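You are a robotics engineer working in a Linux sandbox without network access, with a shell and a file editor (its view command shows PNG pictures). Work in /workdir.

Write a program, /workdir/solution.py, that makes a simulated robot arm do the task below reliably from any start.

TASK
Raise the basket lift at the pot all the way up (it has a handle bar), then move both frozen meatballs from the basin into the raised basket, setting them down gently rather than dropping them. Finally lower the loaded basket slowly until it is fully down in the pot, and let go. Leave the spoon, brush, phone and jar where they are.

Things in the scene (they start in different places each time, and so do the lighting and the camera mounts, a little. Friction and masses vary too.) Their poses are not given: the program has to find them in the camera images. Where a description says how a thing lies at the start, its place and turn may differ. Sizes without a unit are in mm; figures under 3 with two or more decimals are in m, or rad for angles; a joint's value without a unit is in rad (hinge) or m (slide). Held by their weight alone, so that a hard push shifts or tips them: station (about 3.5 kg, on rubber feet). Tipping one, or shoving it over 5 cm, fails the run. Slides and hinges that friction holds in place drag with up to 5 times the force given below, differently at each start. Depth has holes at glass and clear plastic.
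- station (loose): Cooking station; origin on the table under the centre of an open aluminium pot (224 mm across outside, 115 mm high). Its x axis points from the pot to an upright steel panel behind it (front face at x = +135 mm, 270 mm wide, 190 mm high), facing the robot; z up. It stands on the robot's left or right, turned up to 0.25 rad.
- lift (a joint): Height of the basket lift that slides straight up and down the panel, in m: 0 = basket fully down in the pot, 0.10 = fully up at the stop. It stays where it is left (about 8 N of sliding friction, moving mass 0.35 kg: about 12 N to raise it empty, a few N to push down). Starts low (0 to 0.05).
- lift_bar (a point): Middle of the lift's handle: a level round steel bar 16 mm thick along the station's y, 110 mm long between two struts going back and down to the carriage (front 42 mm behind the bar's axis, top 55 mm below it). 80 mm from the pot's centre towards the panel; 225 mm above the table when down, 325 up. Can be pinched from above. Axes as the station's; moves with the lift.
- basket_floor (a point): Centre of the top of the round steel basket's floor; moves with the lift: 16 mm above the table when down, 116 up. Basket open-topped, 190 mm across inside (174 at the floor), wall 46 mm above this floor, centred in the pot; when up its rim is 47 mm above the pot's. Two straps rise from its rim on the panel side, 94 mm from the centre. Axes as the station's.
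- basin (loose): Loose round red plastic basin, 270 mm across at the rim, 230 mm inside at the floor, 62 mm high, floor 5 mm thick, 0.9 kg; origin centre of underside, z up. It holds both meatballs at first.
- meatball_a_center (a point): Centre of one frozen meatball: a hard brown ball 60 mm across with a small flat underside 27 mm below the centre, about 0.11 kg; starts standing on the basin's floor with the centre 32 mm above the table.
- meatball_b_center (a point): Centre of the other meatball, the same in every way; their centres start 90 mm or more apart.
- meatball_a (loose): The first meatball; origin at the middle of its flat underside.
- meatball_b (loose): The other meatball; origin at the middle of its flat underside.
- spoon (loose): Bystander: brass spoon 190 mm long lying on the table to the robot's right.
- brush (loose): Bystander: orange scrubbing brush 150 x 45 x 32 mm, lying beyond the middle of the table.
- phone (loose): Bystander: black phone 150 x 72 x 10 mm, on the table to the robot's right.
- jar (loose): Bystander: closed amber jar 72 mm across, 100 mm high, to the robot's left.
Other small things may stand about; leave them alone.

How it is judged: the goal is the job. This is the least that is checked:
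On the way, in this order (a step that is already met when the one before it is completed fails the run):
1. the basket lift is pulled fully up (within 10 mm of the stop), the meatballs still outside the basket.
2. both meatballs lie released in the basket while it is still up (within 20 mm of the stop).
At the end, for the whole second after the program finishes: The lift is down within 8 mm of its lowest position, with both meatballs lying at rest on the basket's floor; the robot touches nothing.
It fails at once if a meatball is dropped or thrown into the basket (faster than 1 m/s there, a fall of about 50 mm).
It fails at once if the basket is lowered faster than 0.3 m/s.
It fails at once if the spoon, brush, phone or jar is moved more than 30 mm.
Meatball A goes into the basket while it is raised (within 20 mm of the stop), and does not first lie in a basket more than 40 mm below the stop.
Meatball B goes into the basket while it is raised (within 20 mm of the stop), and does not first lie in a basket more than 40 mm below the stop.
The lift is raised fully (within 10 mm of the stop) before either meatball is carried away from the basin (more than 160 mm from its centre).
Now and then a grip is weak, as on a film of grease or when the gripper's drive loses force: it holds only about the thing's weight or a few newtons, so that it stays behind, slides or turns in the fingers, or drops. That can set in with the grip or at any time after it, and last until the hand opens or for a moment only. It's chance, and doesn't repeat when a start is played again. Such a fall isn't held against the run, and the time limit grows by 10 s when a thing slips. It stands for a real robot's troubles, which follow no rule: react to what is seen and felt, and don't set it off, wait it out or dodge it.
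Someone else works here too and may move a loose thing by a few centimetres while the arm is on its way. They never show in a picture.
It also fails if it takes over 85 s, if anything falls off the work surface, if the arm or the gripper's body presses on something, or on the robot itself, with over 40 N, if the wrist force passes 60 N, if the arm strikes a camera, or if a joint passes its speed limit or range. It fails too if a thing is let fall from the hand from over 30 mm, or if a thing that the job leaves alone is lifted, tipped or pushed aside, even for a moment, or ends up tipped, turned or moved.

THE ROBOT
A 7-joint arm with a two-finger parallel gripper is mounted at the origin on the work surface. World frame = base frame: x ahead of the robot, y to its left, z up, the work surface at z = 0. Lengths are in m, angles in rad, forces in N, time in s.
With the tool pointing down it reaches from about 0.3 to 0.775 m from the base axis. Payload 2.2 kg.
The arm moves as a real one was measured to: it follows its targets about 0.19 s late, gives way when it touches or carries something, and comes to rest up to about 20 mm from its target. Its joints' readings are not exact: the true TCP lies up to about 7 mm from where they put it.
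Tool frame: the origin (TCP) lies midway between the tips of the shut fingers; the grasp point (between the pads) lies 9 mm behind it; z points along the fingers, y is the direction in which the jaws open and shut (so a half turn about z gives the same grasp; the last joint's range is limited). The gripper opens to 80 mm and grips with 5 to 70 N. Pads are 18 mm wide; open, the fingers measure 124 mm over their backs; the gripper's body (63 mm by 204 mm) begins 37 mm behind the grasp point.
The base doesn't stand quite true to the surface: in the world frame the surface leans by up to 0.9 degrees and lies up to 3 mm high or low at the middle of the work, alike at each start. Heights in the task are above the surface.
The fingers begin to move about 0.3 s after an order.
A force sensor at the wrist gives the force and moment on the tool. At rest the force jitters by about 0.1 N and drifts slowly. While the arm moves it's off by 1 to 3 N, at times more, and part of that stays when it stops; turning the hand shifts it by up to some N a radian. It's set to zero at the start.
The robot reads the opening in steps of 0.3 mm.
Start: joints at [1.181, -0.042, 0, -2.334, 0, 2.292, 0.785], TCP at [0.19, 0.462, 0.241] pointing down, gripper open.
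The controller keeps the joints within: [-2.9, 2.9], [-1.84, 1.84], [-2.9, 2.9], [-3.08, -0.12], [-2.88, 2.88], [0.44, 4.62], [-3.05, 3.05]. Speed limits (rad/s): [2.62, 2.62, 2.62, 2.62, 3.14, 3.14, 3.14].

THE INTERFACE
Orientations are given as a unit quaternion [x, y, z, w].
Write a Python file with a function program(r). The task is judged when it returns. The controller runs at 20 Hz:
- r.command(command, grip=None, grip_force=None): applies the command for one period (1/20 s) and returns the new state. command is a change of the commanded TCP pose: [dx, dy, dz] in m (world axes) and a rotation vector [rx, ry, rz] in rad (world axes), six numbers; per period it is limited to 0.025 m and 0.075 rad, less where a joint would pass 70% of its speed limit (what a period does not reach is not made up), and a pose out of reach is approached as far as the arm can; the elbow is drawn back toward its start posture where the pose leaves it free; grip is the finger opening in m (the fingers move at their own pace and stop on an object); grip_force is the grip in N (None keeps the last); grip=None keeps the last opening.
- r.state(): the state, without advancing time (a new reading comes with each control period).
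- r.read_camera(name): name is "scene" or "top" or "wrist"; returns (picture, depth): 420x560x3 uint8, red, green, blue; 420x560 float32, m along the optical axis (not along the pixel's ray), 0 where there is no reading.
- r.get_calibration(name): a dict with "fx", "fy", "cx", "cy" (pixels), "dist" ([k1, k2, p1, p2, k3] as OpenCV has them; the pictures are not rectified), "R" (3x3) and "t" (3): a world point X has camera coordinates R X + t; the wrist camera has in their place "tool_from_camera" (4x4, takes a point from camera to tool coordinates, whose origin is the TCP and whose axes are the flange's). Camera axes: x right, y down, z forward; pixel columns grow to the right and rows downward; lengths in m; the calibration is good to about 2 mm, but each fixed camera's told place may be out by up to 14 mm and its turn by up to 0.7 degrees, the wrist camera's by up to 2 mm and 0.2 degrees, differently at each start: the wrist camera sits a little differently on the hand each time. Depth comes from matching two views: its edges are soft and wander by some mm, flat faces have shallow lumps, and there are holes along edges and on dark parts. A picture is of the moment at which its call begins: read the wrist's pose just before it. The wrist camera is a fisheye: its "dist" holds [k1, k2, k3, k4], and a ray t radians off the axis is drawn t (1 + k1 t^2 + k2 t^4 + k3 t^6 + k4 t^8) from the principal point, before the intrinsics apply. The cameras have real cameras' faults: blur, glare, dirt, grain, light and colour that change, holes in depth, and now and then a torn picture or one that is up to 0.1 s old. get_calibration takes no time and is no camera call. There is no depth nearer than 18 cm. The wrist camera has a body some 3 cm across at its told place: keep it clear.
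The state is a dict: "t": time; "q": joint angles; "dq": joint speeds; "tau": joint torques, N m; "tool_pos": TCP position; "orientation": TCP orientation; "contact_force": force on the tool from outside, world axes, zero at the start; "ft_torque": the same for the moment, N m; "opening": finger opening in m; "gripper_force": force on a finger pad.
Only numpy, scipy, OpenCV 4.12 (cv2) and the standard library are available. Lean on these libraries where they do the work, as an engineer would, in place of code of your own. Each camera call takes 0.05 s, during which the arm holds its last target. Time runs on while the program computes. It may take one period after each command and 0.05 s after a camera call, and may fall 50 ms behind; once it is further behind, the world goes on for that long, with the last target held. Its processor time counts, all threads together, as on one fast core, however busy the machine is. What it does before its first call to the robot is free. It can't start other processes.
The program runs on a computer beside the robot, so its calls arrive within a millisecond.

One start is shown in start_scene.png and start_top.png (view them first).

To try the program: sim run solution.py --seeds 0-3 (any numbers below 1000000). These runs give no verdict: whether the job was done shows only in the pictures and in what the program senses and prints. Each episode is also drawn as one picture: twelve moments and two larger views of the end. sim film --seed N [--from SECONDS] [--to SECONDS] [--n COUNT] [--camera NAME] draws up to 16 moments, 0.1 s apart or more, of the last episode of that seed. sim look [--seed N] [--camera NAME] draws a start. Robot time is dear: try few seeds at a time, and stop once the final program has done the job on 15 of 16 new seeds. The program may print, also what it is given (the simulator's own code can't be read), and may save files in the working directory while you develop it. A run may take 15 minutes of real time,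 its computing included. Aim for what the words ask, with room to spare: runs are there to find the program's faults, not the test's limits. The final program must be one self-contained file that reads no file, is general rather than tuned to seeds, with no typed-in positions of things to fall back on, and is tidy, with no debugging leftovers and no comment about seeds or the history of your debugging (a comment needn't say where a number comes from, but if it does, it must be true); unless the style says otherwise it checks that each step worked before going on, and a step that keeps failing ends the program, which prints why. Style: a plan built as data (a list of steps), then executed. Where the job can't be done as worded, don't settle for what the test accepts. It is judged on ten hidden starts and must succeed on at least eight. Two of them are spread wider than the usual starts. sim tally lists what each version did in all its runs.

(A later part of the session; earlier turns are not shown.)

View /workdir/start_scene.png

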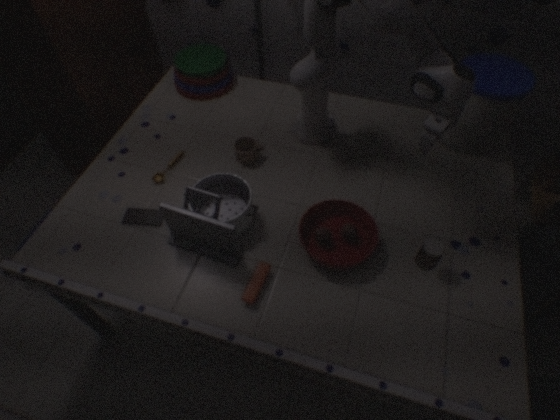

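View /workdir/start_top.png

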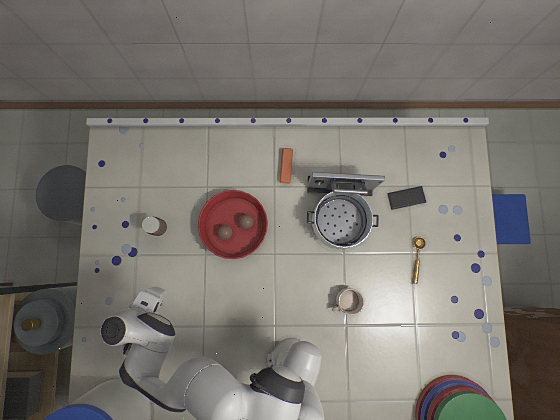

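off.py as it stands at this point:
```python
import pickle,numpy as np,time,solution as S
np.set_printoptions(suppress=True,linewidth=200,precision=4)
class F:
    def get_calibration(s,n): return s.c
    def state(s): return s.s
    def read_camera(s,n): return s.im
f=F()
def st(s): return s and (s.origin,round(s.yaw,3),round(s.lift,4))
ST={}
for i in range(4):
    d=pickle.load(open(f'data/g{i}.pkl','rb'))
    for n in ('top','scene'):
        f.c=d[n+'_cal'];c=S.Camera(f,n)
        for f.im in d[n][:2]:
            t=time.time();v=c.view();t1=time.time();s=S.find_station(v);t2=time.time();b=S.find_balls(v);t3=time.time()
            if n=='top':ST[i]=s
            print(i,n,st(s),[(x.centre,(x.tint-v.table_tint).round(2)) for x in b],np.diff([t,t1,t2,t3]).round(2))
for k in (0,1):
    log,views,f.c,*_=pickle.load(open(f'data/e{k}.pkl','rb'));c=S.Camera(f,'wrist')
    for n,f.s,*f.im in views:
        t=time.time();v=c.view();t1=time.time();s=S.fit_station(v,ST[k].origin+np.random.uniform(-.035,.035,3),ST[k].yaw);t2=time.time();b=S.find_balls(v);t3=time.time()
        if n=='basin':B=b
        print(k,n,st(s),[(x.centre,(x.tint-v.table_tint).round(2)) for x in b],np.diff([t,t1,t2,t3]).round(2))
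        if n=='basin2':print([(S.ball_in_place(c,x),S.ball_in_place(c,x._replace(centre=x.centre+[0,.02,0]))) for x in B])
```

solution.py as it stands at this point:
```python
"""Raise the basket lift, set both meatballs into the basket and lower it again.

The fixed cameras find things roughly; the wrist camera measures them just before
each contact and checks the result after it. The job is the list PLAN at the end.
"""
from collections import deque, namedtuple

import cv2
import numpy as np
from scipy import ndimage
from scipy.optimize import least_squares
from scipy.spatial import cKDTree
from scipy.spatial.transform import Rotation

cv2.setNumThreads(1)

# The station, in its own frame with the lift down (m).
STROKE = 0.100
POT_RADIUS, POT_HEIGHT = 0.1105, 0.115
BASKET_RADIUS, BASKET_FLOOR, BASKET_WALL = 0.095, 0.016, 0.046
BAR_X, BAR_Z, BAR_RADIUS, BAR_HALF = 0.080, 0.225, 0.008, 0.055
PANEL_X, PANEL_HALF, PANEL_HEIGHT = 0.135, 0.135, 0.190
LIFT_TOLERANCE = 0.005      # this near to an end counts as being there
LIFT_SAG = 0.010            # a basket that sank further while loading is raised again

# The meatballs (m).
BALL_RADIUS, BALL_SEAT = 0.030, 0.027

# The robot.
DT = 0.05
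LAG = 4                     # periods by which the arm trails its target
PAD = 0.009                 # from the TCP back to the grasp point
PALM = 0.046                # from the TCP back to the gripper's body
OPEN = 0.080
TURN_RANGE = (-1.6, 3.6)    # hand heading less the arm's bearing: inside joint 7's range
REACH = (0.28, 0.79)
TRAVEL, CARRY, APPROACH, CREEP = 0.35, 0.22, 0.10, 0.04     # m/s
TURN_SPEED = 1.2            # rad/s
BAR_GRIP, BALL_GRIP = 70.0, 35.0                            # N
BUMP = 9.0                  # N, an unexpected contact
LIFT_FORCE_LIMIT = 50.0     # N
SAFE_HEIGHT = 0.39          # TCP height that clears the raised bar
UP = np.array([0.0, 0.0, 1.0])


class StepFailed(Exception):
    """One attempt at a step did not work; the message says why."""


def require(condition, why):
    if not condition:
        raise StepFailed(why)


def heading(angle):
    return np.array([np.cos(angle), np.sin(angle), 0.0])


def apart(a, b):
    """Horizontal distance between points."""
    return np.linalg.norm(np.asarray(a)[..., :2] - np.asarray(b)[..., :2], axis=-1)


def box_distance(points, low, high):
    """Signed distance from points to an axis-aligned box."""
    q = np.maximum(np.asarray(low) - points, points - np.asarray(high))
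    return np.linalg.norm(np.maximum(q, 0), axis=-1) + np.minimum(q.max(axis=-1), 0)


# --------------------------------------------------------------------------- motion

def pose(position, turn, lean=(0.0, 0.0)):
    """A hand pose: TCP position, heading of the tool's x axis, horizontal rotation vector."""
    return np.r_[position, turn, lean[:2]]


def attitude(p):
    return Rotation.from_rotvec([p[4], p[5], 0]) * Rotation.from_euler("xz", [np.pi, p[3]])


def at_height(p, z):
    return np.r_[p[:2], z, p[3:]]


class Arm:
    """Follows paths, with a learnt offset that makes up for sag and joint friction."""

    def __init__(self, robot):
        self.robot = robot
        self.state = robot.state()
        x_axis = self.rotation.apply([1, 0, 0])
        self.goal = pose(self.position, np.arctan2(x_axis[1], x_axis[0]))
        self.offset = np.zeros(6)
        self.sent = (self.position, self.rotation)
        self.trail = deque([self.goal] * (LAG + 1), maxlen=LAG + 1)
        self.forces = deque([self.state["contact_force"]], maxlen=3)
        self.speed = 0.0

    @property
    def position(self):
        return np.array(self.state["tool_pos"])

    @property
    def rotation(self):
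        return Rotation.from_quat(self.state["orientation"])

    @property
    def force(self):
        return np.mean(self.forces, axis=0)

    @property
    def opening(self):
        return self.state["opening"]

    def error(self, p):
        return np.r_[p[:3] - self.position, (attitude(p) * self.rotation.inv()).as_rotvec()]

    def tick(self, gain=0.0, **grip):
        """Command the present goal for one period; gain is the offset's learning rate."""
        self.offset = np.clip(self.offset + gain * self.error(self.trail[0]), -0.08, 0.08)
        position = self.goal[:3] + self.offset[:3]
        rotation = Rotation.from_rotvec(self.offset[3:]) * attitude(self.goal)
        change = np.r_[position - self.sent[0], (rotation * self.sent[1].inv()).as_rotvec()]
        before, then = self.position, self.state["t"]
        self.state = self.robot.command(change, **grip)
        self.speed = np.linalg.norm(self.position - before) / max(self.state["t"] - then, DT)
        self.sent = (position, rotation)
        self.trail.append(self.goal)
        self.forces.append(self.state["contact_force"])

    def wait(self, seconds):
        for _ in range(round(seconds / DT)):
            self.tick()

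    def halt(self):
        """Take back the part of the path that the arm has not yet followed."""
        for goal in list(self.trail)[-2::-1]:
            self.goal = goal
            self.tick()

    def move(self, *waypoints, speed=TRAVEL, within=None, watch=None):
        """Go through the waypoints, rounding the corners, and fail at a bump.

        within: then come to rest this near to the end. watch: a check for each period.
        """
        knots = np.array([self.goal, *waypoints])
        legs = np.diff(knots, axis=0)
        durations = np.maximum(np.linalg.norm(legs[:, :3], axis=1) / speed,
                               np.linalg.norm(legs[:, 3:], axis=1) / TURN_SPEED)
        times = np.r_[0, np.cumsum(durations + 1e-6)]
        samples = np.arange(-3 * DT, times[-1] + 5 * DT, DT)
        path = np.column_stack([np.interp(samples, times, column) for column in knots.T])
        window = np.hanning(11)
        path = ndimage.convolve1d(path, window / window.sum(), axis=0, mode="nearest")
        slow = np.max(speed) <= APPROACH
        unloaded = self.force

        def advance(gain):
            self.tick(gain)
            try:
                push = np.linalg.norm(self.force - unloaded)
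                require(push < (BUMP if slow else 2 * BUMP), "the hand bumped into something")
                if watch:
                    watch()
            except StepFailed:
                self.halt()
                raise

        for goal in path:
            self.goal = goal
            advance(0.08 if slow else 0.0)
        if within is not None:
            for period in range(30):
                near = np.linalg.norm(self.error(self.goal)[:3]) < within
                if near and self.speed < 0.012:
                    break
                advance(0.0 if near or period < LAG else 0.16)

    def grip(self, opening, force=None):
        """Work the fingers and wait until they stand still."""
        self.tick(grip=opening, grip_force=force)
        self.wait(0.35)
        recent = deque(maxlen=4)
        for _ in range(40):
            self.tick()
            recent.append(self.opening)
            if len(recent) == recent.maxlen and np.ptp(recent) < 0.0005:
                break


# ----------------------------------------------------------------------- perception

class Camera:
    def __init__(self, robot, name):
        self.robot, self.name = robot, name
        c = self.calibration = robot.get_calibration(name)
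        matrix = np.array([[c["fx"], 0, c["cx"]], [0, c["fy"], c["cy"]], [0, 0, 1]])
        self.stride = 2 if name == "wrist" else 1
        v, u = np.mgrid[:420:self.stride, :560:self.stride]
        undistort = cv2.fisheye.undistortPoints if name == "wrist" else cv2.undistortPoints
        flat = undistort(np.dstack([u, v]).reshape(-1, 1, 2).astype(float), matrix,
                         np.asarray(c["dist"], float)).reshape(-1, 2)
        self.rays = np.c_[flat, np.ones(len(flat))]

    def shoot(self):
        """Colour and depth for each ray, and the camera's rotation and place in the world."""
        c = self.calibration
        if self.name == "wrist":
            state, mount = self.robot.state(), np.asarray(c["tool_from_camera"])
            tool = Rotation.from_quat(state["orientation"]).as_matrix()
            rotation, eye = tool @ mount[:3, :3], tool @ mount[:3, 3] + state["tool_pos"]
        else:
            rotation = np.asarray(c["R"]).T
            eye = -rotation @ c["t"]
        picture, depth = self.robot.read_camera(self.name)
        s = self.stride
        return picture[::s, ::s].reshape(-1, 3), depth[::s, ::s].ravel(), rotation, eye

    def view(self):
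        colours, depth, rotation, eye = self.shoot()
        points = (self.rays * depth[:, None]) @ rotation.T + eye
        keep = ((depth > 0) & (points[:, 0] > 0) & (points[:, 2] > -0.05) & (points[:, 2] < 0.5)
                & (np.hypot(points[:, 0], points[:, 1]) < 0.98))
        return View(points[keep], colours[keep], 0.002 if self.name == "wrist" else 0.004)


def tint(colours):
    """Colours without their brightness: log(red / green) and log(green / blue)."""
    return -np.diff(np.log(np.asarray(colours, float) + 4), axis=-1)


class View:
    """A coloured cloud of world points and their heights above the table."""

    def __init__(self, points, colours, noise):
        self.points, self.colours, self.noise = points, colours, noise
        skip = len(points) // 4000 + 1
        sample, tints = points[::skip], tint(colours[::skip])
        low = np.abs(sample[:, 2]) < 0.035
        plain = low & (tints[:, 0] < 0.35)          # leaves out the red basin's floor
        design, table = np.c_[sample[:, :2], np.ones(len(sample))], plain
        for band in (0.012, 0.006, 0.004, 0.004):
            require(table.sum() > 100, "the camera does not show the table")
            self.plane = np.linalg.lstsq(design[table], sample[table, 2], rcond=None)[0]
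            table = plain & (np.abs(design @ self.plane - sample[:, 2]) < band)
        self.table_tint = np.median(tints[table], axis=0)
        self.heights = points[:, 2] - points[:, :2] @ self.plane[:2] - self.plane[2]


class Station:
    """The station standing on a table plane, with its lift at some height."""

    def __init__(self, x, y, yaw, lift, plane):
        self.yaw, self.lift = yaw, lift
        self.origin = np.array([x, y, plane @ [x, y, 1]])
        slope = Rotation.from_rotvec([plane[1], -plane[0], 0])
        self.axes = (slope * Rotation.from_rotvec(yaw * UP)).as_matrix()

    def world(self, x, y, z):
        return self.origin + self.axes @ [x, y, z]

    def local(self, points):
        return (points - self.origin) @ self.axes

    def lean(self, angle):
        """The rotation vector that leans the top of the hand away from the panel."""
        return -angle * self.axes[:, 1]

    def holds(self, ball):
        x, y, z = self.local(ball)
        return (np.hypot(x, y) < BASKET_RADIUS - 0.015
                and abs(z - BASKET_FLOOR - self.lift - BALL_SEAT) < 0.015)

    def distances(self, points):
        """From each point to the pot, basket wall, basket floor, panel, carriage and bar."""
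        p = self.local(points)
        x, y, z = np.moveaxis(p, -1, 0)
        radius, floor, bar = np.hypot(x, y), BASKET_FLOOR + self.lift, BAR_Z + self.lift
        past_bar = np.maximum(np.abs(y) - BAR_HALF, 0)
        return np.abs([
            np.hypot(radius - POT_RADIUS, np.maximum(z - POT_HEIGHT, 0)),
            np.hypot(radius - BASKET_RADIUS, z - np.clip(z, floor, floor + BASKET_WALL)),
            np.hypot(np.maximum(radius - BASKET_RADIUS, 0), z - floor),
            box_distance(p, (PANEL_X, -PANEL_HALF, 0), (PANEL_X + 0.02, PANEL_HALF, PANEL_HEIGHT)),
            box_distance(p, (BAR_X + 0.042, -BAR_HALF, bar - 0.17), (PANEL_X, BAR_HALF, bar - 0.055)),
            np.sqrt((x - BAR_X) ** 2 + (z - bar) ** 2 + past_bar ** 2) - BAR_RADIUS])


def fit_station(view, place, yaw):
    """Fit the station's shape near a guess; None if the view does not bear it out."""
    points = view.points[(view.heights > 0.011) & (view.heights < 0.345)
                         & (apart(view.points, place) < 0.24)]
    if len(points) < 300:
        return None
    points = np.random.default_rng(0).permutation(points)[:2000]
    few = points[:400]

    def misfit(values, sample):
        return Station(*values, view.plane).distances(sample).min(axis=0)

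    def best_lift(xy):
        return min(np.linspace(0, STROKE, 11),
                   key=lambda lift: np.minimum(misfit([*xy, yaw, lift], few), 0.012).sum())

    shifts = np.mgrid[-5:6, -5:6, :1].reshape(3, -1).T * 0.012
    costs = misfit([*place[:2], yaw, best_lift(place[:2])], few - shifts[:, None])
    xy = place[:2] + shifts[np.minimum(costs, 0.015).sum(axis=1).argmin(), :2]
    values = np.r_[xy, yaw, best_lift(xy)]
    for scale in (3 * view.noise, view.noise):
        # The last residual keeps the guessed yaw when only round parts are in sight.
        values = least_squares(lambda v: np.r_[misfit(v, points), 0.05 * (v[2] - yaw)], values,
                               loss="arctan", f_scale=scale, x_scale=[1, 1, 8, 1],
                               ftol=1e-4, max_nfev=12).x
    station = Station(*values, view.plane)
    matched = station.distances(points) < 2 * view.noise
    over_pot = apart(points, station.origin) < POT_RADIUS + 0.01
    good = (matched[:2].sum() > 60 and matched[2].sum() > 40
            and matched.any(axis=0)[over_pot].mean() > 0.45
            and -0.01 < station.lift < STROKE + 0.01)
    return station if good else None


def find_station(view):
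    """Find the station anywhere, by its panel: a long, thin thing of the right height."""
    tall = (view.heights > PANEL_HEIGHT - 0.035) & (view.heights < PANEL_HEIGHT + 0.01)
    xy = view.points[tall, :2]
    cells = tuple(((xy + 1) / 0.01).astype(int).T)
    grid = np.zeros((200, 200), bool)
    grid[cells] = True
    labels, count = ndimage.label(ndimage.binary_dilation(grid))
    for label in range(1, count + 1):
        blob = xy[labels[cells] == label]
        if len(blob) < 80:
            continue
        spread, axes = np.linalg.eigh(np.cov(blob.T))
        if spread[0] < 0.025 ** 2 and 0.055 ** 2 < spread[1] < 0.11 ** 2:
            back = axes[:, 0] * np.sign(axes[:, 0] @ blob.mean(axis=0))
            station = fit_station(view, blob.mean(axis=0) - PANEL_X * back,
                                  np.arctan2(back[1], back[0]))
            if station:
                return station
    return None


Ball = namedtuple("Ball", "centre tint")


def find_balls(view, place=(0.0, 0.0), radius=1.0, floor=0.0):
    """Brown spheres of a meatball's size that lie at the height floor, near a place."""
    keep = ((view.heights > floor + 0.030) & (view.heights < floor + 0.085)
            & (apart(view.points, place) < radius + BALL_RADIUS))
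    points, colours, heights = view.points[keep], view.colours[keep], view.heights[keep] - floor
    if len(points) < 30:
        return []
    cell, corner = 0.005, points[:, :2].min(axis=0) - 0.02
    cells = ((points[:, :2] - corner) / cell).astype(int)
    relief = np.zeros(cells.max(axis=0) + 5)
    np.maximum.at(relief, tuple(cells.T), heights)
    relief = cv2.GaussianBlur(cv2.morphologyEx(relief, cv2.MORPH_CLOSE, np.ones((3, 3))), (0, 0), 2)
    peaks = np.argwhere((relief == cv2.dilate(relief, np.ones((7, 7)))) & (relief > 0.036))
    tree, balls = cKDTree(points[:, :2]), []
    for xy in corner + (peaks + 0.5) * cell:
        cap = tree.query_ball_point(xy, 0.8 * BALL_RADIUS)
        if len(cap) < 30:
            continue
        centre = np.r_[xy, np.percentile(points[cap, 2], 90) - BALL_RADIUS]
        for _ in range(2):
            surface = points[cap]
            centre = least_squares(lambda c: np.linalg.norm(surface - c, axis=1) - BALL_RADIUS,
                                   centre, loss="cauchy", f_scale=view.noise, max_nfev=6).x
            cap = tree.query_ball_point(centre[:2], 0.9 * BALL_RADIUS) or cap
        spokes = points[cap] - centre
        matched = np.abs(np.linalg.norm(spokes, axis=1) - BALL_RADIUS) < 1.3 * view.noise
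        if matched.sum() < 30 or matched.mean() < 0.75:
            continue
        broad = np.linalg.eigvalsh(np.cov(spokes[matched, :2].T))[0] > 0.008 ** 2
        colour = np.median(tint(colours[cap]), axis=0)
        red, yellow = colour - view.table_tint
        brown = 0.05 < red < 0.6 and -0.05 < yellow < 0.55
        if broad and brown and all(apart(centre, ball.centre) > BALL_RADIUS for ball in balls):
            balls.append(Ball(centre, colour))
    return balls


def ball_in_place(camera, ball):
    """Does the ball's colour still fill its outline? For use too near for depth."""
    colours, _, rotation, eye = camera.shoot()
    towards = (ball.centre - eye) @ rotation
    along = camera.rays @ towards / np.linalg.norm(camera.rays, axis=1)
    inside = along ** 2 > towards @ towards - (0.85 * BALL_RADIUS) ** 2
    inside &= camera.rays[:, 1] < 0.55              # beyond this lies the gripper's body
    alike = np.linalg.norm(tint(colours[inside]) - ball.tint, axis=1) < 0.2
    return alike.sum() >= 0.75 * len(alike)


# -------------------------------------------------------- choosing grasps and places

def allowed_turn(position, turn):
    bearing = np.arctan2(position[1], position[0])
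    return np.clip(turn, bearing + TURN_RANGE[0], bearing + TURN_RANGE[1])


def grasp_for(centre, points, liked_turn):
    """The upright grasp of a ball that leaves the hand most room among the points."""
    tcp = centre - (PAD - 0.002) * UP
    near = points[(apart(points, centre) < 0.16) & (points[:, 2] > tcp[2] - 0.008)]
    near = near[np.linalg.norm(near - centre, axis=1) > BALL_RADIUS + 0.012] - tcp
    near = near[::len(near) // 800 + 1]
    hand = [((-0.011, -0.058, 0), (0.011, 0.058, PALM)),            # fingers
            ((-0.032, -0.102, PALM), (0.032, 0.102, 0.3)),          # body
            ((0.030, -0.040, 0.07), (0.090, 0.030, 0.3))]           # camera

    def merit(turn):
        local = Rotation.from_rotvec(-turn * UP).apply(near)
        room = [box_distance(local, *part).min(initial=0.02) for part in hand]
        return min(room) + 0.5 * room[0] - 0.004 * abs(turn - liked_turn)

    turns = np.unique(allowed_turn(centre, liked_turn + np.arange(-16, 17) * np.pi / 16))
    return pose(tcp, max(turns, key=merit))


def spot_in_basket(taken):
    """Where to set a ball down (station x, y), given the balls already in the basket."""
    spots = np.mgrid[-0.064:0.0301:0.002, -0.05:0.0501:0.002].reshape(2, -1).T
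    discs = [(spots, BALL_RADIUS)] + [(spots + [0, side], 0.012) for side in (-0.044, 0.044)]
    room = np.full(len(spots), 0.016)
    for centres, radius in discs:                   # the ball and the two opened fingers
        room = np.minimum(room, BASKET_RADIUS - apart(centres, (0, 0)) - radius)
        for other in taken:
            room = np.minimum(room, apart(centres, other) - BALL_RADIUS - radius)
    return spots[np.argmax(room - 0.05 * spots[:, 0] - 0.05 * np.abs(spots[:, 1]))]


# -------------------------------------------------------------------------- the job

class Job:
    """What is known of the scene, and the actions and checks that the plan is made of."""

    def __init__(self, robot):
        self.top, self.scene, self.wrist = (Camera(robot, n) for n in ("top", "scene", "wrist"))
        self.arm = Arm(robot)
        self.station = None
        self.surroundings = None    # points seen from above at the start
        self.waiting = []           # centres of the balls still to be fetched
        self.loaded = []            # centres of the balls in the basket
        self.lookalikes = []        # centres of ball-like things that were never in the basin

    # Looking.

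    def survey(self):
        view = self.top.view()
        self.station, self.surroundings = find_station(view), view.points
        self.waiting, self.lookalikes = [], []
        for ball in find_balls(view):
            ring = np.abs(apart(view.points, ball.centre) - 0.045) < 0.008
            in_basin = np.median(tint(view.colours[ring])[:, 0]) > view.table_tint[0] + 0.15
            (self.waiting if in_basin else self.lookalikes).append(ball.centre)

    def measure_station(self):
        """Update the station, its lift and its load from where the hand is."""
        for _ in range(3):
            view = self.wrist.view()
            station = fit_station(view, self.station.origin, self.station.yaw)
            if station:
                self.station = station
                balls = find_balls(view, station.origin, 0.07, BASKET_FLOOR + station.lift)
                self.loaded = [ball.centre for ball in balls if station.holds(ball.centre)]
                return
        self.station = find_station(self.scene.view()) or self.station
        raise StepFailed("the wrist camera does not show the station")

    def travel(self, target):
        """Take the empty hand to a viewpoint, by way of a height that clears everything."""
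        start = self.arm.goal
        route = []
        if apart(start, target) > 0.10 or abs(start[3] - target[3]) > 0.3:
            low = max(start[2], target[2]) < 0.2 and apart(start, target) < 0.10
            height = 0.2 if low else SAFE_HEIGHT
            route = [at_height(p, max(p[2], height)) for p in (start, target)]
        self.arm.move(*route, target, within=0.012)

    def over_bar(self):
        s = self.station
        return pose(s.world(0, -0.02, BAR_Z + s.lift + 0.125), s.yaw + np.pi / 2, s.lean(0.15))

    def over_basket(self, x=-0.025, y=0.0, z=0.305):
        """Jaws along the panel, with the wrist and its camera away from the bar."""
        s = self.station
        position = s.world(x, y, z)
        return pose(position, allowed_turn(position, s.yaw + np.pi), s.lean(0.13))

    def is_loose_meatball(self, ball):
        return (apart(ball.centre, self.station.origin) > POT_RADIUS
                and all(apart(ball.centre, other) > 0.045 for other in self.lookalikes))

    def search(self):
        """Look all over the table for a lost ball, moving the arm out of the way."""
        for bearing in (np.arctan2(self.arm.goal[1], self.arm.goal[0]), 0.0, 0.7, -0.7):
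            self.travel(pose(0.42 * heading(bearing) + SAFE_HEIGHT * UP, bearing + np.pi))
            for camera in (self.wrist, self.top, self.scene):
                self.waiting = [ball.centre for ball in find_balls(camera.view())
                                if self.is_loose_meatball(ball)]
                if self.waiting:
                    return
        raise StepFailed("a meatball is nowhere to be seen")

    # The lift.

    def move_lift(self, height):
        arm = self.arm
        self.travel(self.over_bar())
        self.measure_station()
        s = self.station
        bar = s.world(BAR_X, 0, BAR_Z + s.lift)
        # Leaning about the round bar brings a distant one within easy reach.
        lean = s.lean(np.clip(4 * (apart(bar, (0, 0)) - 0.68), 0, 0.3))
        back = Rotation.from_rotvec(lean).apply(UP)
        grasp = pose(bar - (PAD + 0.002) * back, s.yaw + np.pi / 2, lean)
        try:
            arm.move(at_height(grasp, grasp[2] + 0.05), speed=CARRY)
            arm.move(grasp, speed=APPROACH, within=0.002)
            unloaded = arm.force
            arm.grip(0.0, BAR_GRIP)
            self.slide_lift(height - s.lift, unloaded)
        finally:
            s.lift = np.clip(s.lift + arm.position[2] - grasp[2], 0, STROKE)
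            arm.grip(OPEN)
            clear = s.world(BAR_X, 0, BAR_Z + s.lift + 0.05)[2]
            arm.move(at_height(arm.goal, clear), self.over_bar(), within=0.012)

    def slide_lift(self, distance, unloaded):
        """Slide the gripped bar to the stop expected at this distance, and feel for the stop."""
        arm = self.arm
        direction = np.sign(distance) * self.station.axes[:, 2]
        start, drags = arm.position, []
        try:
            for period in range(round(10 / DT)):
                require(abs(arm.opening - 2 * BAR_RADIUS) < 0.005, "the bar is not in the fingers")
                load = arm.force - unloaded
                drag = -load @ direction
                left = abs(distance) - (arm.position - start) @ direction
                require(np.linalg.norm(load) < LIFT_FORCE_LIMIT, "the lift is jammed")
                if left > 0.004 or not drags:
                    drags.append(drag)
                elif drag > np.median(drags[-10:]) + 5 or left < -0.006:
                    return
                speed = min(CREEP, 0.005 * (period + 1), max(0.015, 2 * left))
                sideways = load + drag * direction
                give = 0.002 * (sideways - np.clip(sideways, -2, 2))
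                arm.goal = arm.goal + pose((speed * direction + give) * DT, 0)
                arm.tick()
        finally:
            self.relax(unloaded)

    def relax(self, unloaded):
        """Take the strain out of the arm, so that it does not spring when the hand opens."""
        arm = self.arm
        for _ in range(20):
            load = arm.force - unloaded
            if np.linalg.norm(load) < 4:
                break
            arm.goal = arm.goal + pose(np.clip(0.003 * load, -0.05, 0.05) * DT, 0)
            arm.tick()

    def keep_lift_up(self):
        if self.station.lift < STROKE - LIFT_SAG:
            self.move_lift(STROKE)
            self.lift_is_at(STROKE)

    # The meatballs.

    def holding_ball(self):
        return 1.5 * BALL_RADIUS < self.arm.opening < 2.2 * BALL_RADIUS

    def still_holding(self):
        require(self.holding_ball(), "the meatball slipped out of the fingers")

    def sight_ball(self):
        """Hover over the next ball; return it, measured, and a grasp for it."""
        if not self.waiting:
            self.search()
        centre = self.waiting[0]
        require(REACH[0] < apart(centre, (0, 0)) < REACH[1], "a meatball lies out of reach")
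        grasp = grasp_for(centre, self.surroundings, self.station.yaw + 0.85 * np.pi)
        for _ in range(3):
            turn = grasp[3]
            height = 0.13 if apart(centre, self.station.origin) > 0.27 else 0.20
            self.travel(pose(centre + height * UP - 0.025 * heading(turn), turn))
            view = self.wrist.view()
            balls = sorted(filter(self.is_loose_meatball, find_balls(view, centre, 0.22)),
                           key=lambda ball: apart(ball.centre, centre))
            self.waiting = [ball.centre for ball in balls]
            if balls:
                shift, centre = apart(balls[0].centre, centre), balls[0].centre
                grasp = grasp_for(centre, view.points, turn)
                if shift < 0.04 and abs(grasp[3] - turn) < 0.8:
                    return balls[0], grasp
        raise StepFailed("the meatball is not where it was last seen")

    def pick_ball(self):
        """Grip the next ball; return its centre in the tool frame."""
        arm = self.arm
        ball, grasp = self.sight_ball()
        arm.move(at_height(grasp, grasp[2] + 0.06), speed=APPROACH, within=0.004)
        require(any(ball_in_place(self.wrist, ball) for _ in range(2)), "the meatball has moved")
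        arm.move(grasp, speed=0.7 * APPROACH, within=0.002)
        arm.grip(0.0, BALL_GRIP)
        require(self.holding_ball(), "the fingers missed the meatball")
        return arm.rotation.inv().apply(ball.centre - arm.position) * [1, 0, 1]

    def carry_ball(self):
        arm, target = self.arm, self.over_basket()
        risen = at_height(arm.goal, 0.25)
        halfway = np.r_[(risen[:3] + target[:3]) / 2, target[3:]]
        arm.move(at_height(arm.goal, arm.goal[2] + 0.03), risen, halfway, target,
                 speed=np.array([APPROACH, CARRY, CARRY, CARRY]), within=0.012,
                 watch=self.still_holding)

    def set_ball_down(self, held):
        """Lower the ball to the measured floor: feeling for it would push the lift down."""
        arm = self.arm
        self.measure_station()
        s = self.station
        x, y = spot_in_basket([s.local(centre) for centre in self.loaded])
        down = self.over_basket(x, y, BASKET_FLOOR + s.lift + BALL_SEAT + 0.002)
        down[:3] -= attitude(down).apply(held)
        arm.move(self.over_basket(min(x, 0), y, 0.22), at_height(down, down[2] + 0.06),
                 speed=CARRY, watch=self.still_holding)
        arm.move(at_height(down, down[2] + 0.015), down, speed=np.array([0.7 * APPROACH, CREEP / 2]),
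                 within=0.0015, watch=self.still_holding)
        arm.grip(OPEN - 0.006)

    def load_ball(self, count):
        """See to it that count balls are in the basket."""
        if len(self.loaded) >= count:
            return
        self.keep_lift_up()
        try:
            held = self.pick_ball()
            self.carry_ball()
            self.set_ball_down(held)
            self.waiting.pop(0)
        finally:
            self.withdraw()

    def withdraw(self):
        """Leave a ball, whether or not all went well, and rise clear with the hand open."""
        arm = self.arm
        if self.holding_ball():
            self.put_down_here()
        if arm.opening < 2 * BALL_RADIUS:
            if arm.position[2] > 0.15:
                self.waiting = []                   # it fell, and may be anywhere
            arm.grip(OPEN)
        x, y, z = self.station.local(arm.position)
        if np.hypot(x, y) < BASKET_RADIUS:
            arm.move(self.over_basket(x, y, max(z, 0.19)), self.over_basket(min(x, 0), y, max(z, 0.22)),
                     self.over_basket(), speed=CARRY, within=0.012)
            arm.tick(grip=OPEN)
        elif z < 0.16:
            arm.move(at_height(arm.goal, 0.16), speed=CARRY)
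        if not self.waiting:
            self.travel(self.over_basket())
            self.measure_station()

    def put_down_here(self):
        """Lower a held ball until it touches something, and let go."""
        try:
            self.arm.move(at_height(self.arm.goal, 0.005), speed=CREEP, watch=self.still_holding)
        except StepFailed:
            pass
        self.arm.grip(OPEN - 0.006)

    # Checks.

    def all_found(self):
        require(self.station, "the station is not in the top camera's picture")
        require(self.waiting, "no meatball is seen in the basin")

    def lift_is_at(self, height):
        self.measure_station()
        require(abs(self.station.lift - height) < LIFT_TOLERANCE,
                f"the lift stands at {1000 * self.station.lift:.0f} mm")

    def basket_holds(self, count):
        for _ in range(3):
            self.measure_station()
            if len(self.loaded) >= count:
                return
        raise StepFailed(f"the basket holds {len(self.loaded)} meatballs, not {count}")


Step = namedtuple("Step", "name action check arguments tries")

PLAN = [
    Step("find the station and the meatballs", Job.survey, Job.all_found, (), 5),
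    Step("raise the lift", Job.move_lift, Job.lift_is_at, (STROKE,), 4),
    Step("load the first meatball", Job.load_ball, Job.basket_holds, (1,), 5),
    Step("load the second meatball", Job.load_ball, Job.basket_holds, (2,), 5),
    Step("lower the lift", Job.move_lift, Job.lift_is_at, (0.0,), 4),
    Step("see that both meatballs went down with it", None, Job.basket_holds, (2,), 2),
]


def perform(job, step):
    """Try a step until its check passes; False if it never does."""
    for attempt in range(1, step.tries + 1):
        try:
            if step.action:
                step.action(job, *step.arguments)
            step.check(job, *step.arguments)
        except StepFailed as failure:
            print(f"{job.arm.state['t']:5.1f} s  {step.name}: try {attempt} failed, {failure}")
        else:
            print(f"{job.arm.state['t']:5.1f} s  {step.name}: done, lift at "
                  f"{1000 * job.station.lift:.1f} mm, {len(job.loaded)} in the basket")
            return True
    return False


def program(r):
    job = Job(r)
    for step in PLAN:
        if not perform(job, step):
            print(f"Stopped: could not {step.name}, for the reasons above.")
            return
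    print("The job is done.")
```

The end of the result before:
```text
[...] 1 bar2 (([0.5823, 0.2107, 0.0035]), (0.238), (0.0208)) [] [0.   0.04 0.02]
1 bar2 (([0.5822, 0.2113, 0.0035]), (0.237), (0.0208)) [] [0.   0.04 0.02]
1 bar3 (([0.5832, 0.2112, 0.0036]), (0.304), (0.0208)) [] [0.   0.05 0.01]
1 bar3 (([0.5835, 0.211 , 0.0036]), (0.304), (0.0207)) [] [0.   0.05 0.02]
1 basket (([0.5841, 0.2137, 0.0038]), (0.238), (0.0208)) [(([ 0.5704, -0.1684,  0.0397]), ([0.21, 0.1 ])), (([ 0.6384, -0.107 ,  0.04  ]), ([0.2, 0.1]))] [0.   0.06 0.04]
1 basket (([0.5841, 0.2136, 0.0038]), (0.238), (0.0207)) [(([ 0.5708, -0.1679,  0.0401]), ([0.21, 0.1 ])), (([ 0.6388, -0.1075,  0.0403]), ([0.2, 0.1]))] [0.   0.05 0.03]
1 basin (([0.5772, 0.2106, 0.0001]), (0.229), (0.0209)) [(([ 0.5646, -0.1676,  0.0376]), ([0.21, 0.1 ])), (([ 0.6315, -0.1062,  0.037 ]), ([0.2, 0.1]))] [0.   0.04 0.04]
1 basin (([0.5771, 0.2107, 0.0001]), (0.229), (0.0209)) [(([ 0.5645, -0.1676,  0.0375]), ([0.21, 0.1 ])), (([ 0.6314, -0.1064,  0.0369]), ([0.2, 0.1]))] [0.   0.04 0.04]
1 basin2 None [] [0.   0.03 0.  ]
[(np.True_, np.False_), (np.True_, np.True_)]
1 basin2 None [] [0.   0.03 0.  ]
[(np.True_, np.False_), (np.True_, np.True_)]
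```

```bash
cd /workdir; python3 - <<'E'
s=open('solution.py').read()
s=s.replace('''        past_bar = np.maximum(np.abs(y) - BAR_HALF, 0)
''','''        dx, dy, dz = x - BAR_X, np.abs(y) - BAR_HALF, z - bar       # from the bar's nearer end
        strut = np.clip(0.6 * dx - 0.8 * dz, 0, 0.08)                # how far down a strut
''').replace('''            np.sqrt((x - BAR_X) ** 2 + (z - bar) ** 2 + past_bar ** 2) - BAR_RADIUS])''','''            np.sqrt((dx - 0.6 * strut) ** 2 + dy ** 2 + (dz + 0.8 * strut) ** 2) - 0.007,
            np.sqrt(dx ** 2 + np.maximum(dy, 0) ** 2 + dz ** 2) - BAR_RADIUS])''').replace("panel, carriage and bar.","panel, carriage, struts, bar.")
s=s.replace('''        if broad and brown and all(apart(centre, ball.centre) > BALL_RADIUS for ball in balls):''','''        resting = -0.010 < centre[2] - view.plane @ [*centre[:2], 1] - floor - BALL_SEAT < 0.018
        new = all(apart(centre, ball.centre) > BALL_RADIUS for ball in balls)
        if broad and brown and resting and new:''').replace("0.05 < red < 0.6 and -0.05 < yellow < 0.55","0.05 < red < 0.45 and -0.1 < yellow < 0.3")
open('solution.py','w').write(s)
E
python3 off.py | sed 's/array//g;s/np.float64//g' | cut -c1-200 | awk 'NR%2==0'
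cat > wrap.txt <<'E'


import pickle, traceback
_program = program
class _Rec:
    def __init__(s, r): s.r=r; s.log=[]; s.ims=[]
    def state(s): return s.r.state()
    def get_calibration(s,n): return s.r.get_calibration(n)
    def command(s,c,**k):
        k=_hook(s,k)
        st=s.r.command(c,**k); s.log.append((st,np.array(c),k)); return st
    def read_camera(s,n):
        st=s.r.state(); o=s.r.read_camera(n); s.ims.append((n,st,*o)); return o
def _hook(s,k): return k
def program(r):
    R=_Rec(r)
    try: _program(R)
    except Exception: print(traceback.format_exc())
    cal={n:r.get_calibration(n) for n in('top','scene','wrist')}
    tag=int(abs(cal['top']['t'][0])*1e7%1e6); print('tag',tag)
    pickle.dump((R.log,R.ims,cal),open('data/r%d.pkl'%tag,'wb'))
E
cat > tr.py <<'E'
import pickle,sys,numpy as np
np.set_printoptions(suppress=True,linewidth=200)
log,ims,cal=pickle.load(open(f'data/r{sys.argv[1]}.pkl','rb'));a,b,k=float(sys.argv[2]),float(sys.argv[3]),int(sys.argv[4])
c=log[0][0]['tool_pos']+np.cumsum([l[1][:3] for l in log],0)
for (s,_,g),p in list(zip(log,c))[::k]:
    if a<=s['t']<=b: print('%.2f'%s['t'],(s['tool_pos']*1e3).round(1),((p-s['tool_pos'])*1e3).round(0),s['contact_force'].round(1),'%.1f %.0f'%(s['opening']*1e3,s['gripper_force']))
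E
cat solution.py wrap.txt > dev.py; sim run dev.py --seeds 0
```

```text
0 top (([ 0.4858, -0.2596,  0.0082]), (-0.236), (0.0271)) [(([0.5192, 0.2211, 0.035 ]), ([0.17, 0.07])), (([0.6132, 0.207 , 0.0346]), ([ 0.2, -0. ]))] [0.01 0.05 0.05]
0 scene (([ 0.4723, -0.2527,  0.0172]), (-0.248), (0.0282)) [(([0.5053, 0.2292, 0.0503]), ([0.21, 0.04])), (([0.5976, 0.2105, 0.048 ]), ([0.23, 0.04]))] [0.01 0.05 0.05]
1 top (([0.5634, 0.2347, 0.0001]), (0.231), (0.0195)) [(([ 0.5483, -0.1428,  0.0312]), ([0.18, 0.08])), (([ 0.6157, -0.0809,  0.0296]), ([0.17, 0.09]))] [0.01 0.05 0.05]
1 scene (([ 0.5839,  0.2156, -0.0055]), (0.228), (0.0212)) [(([ 0.5659, -0.1635,  0.0249]), ([0.21, 0.06])), (([ 0.6343, -0.1008,  0.0256]), ([0.23, 0.08]))] [0.01 0.04 0.06]
2 top (([ 0.509 , -0.2965,  0.012 ]), (-0.205), (0.0339)) [(([0.503 , 0.2605, 0.0424]), ([0.18, 0.05])), (([0.5641, 0.3204, 0.0414]), ([0.16, 0.06]))] [0.01 0.05 0.04]
2 scene (([ 0.4898, -0.2867, -0.0129]), (-0.204), (0.0336)) [(([0.4847, 0.2709, 0.0204]), ([0.22, 0.05])), (([0.5476, 0.3361, 0.0184]), ([0.19, 0.06]))] [0.01 0.05 0.06]
3 top (([0.5535, 0.1829, 0.0034]), (0.043), (0.033)) [(([ 0.5472, -0.2703,  0.0386]), ([0.17, 0.08])), (([ 0.58  , -0.1588,  0.0385]), ([0.16, 0.07]))] [0.01 0.06 0.04]
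3 scene (([ 0.5555,  0.1942, -0.008 ]), (0.05), (0.0351)) [(([ 0.5557, -0.258 ,  0.0276]), ([0.21, 0.07])), (([ 0.5829, -0.1497,  0.024 ]), ([0.19, 0.06]))] [0.01 0.05 0.06]
0 bar (([ 0.4856, -0.267 ,  0.0076]), (-0.231), (0.0276)) [] [0.   0.05 0.03]
0 bar2 (([ 0.486 , -0.269 ,  0.0081]), (-0.222), (0.0275)) [] [0.   0.05 0.02]
0 bar3 (([ 0.487 , -0.2688,  0.0081]), (-0.212), (0.0275)) [] [0.   0.06 0.02]
0 basket (([ 0.487 , -0.2659,  0.0086]), (-0.227), (0.0275)) [(([0.5099, 0.2175, 0.0291]), ([0.19, 0.06])), (([0.6065, 0.2028, 0.0299]), ([0.21, 0.06]))] [0.   0.05 0.04]
0 basin None [(([0.5184, 0.2231, 0.0362]), ([0.22, 0.11])), (([0.6136, 0.21  , 0.0371]), ([0.22, 0.11]))] [0.   0.04 0.03]
[(np.True_, np.False_), (np.False_, np.False_)]
[(np.True_, np.False_), (np.False_, np.False_)]
1 bar (([0.582 , 0.2121, 0.0035]), (0.237), (0.0207)) [] [0.   0.05 0.03]
1 bar2 (([0.5824, 0.2109, 0.0035]), (0.236), (0.0208)) [] [0.   0.05 0.02]
1 bar3 (([0.5833, 0.2112, 0.0036]), (0.303), (0.0207)) [] [0.01 0.06 0.03]
1 basket (([0.5842, 0.2131, 0.0038]), (0.237), (0.0206)) [(([ 0.5708, -0.1679,  0.0401]), ([0.21, 0.1 ])), (([ 0.6388, -0.1075,  0.0403]), ([0.2, 0.1]))] [0.   0.05 0.03]
1 basin (([0.577 , 0.2107, 0.0001]), (0.229), (0.0209)) [(([ 0.5645, -0.1676,  0.0375]), ([0.21, 0.1 ])), (([ 0.6314, -0.1064,  0.0369]), ([0.2, 0.1]))] [0.01 0.05 0.04]
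[(np.True_, np.False_), (np.True_, np.True_)]
[(np.True_, np.False_), (np.True_, np.True_)]
seed 0: ran (76.56 s, 0.26 s of it while the program computed)
  peaks (forces smoothed over 0.04 s; joint_speed as a share of its limit): {'wrist_N': 22.6, 'joint_speed': 0.38}
  printed:
      0.1 s  find the station and the meatballs: done, lift at 27.5 mm, 0 in the basket
     15.8 s  raise the lift: done, lift at 100.4 mm, 0 in the basket
     27.4 s  load the first meatball: try 1 failed, the meatball slipped out of the fingers
     45.7 s  load the first meatball: done, lift at 100.5 mm, 1 in the basket
     62.2 s  load the second meatball: done, lift at 100.6 mm, 2 in the basket
     75.0 s  lower the lift: done, lift at 0.4 mm, 2 in the basket
     75.0 s  see that both meatballs went down with it: done, lift at 0.5 mm, 2 in the basket
    The job is done.
    tag 432951
seed 0 drawn, picture: /workdir/pics/film_7_0.png
1 run
```

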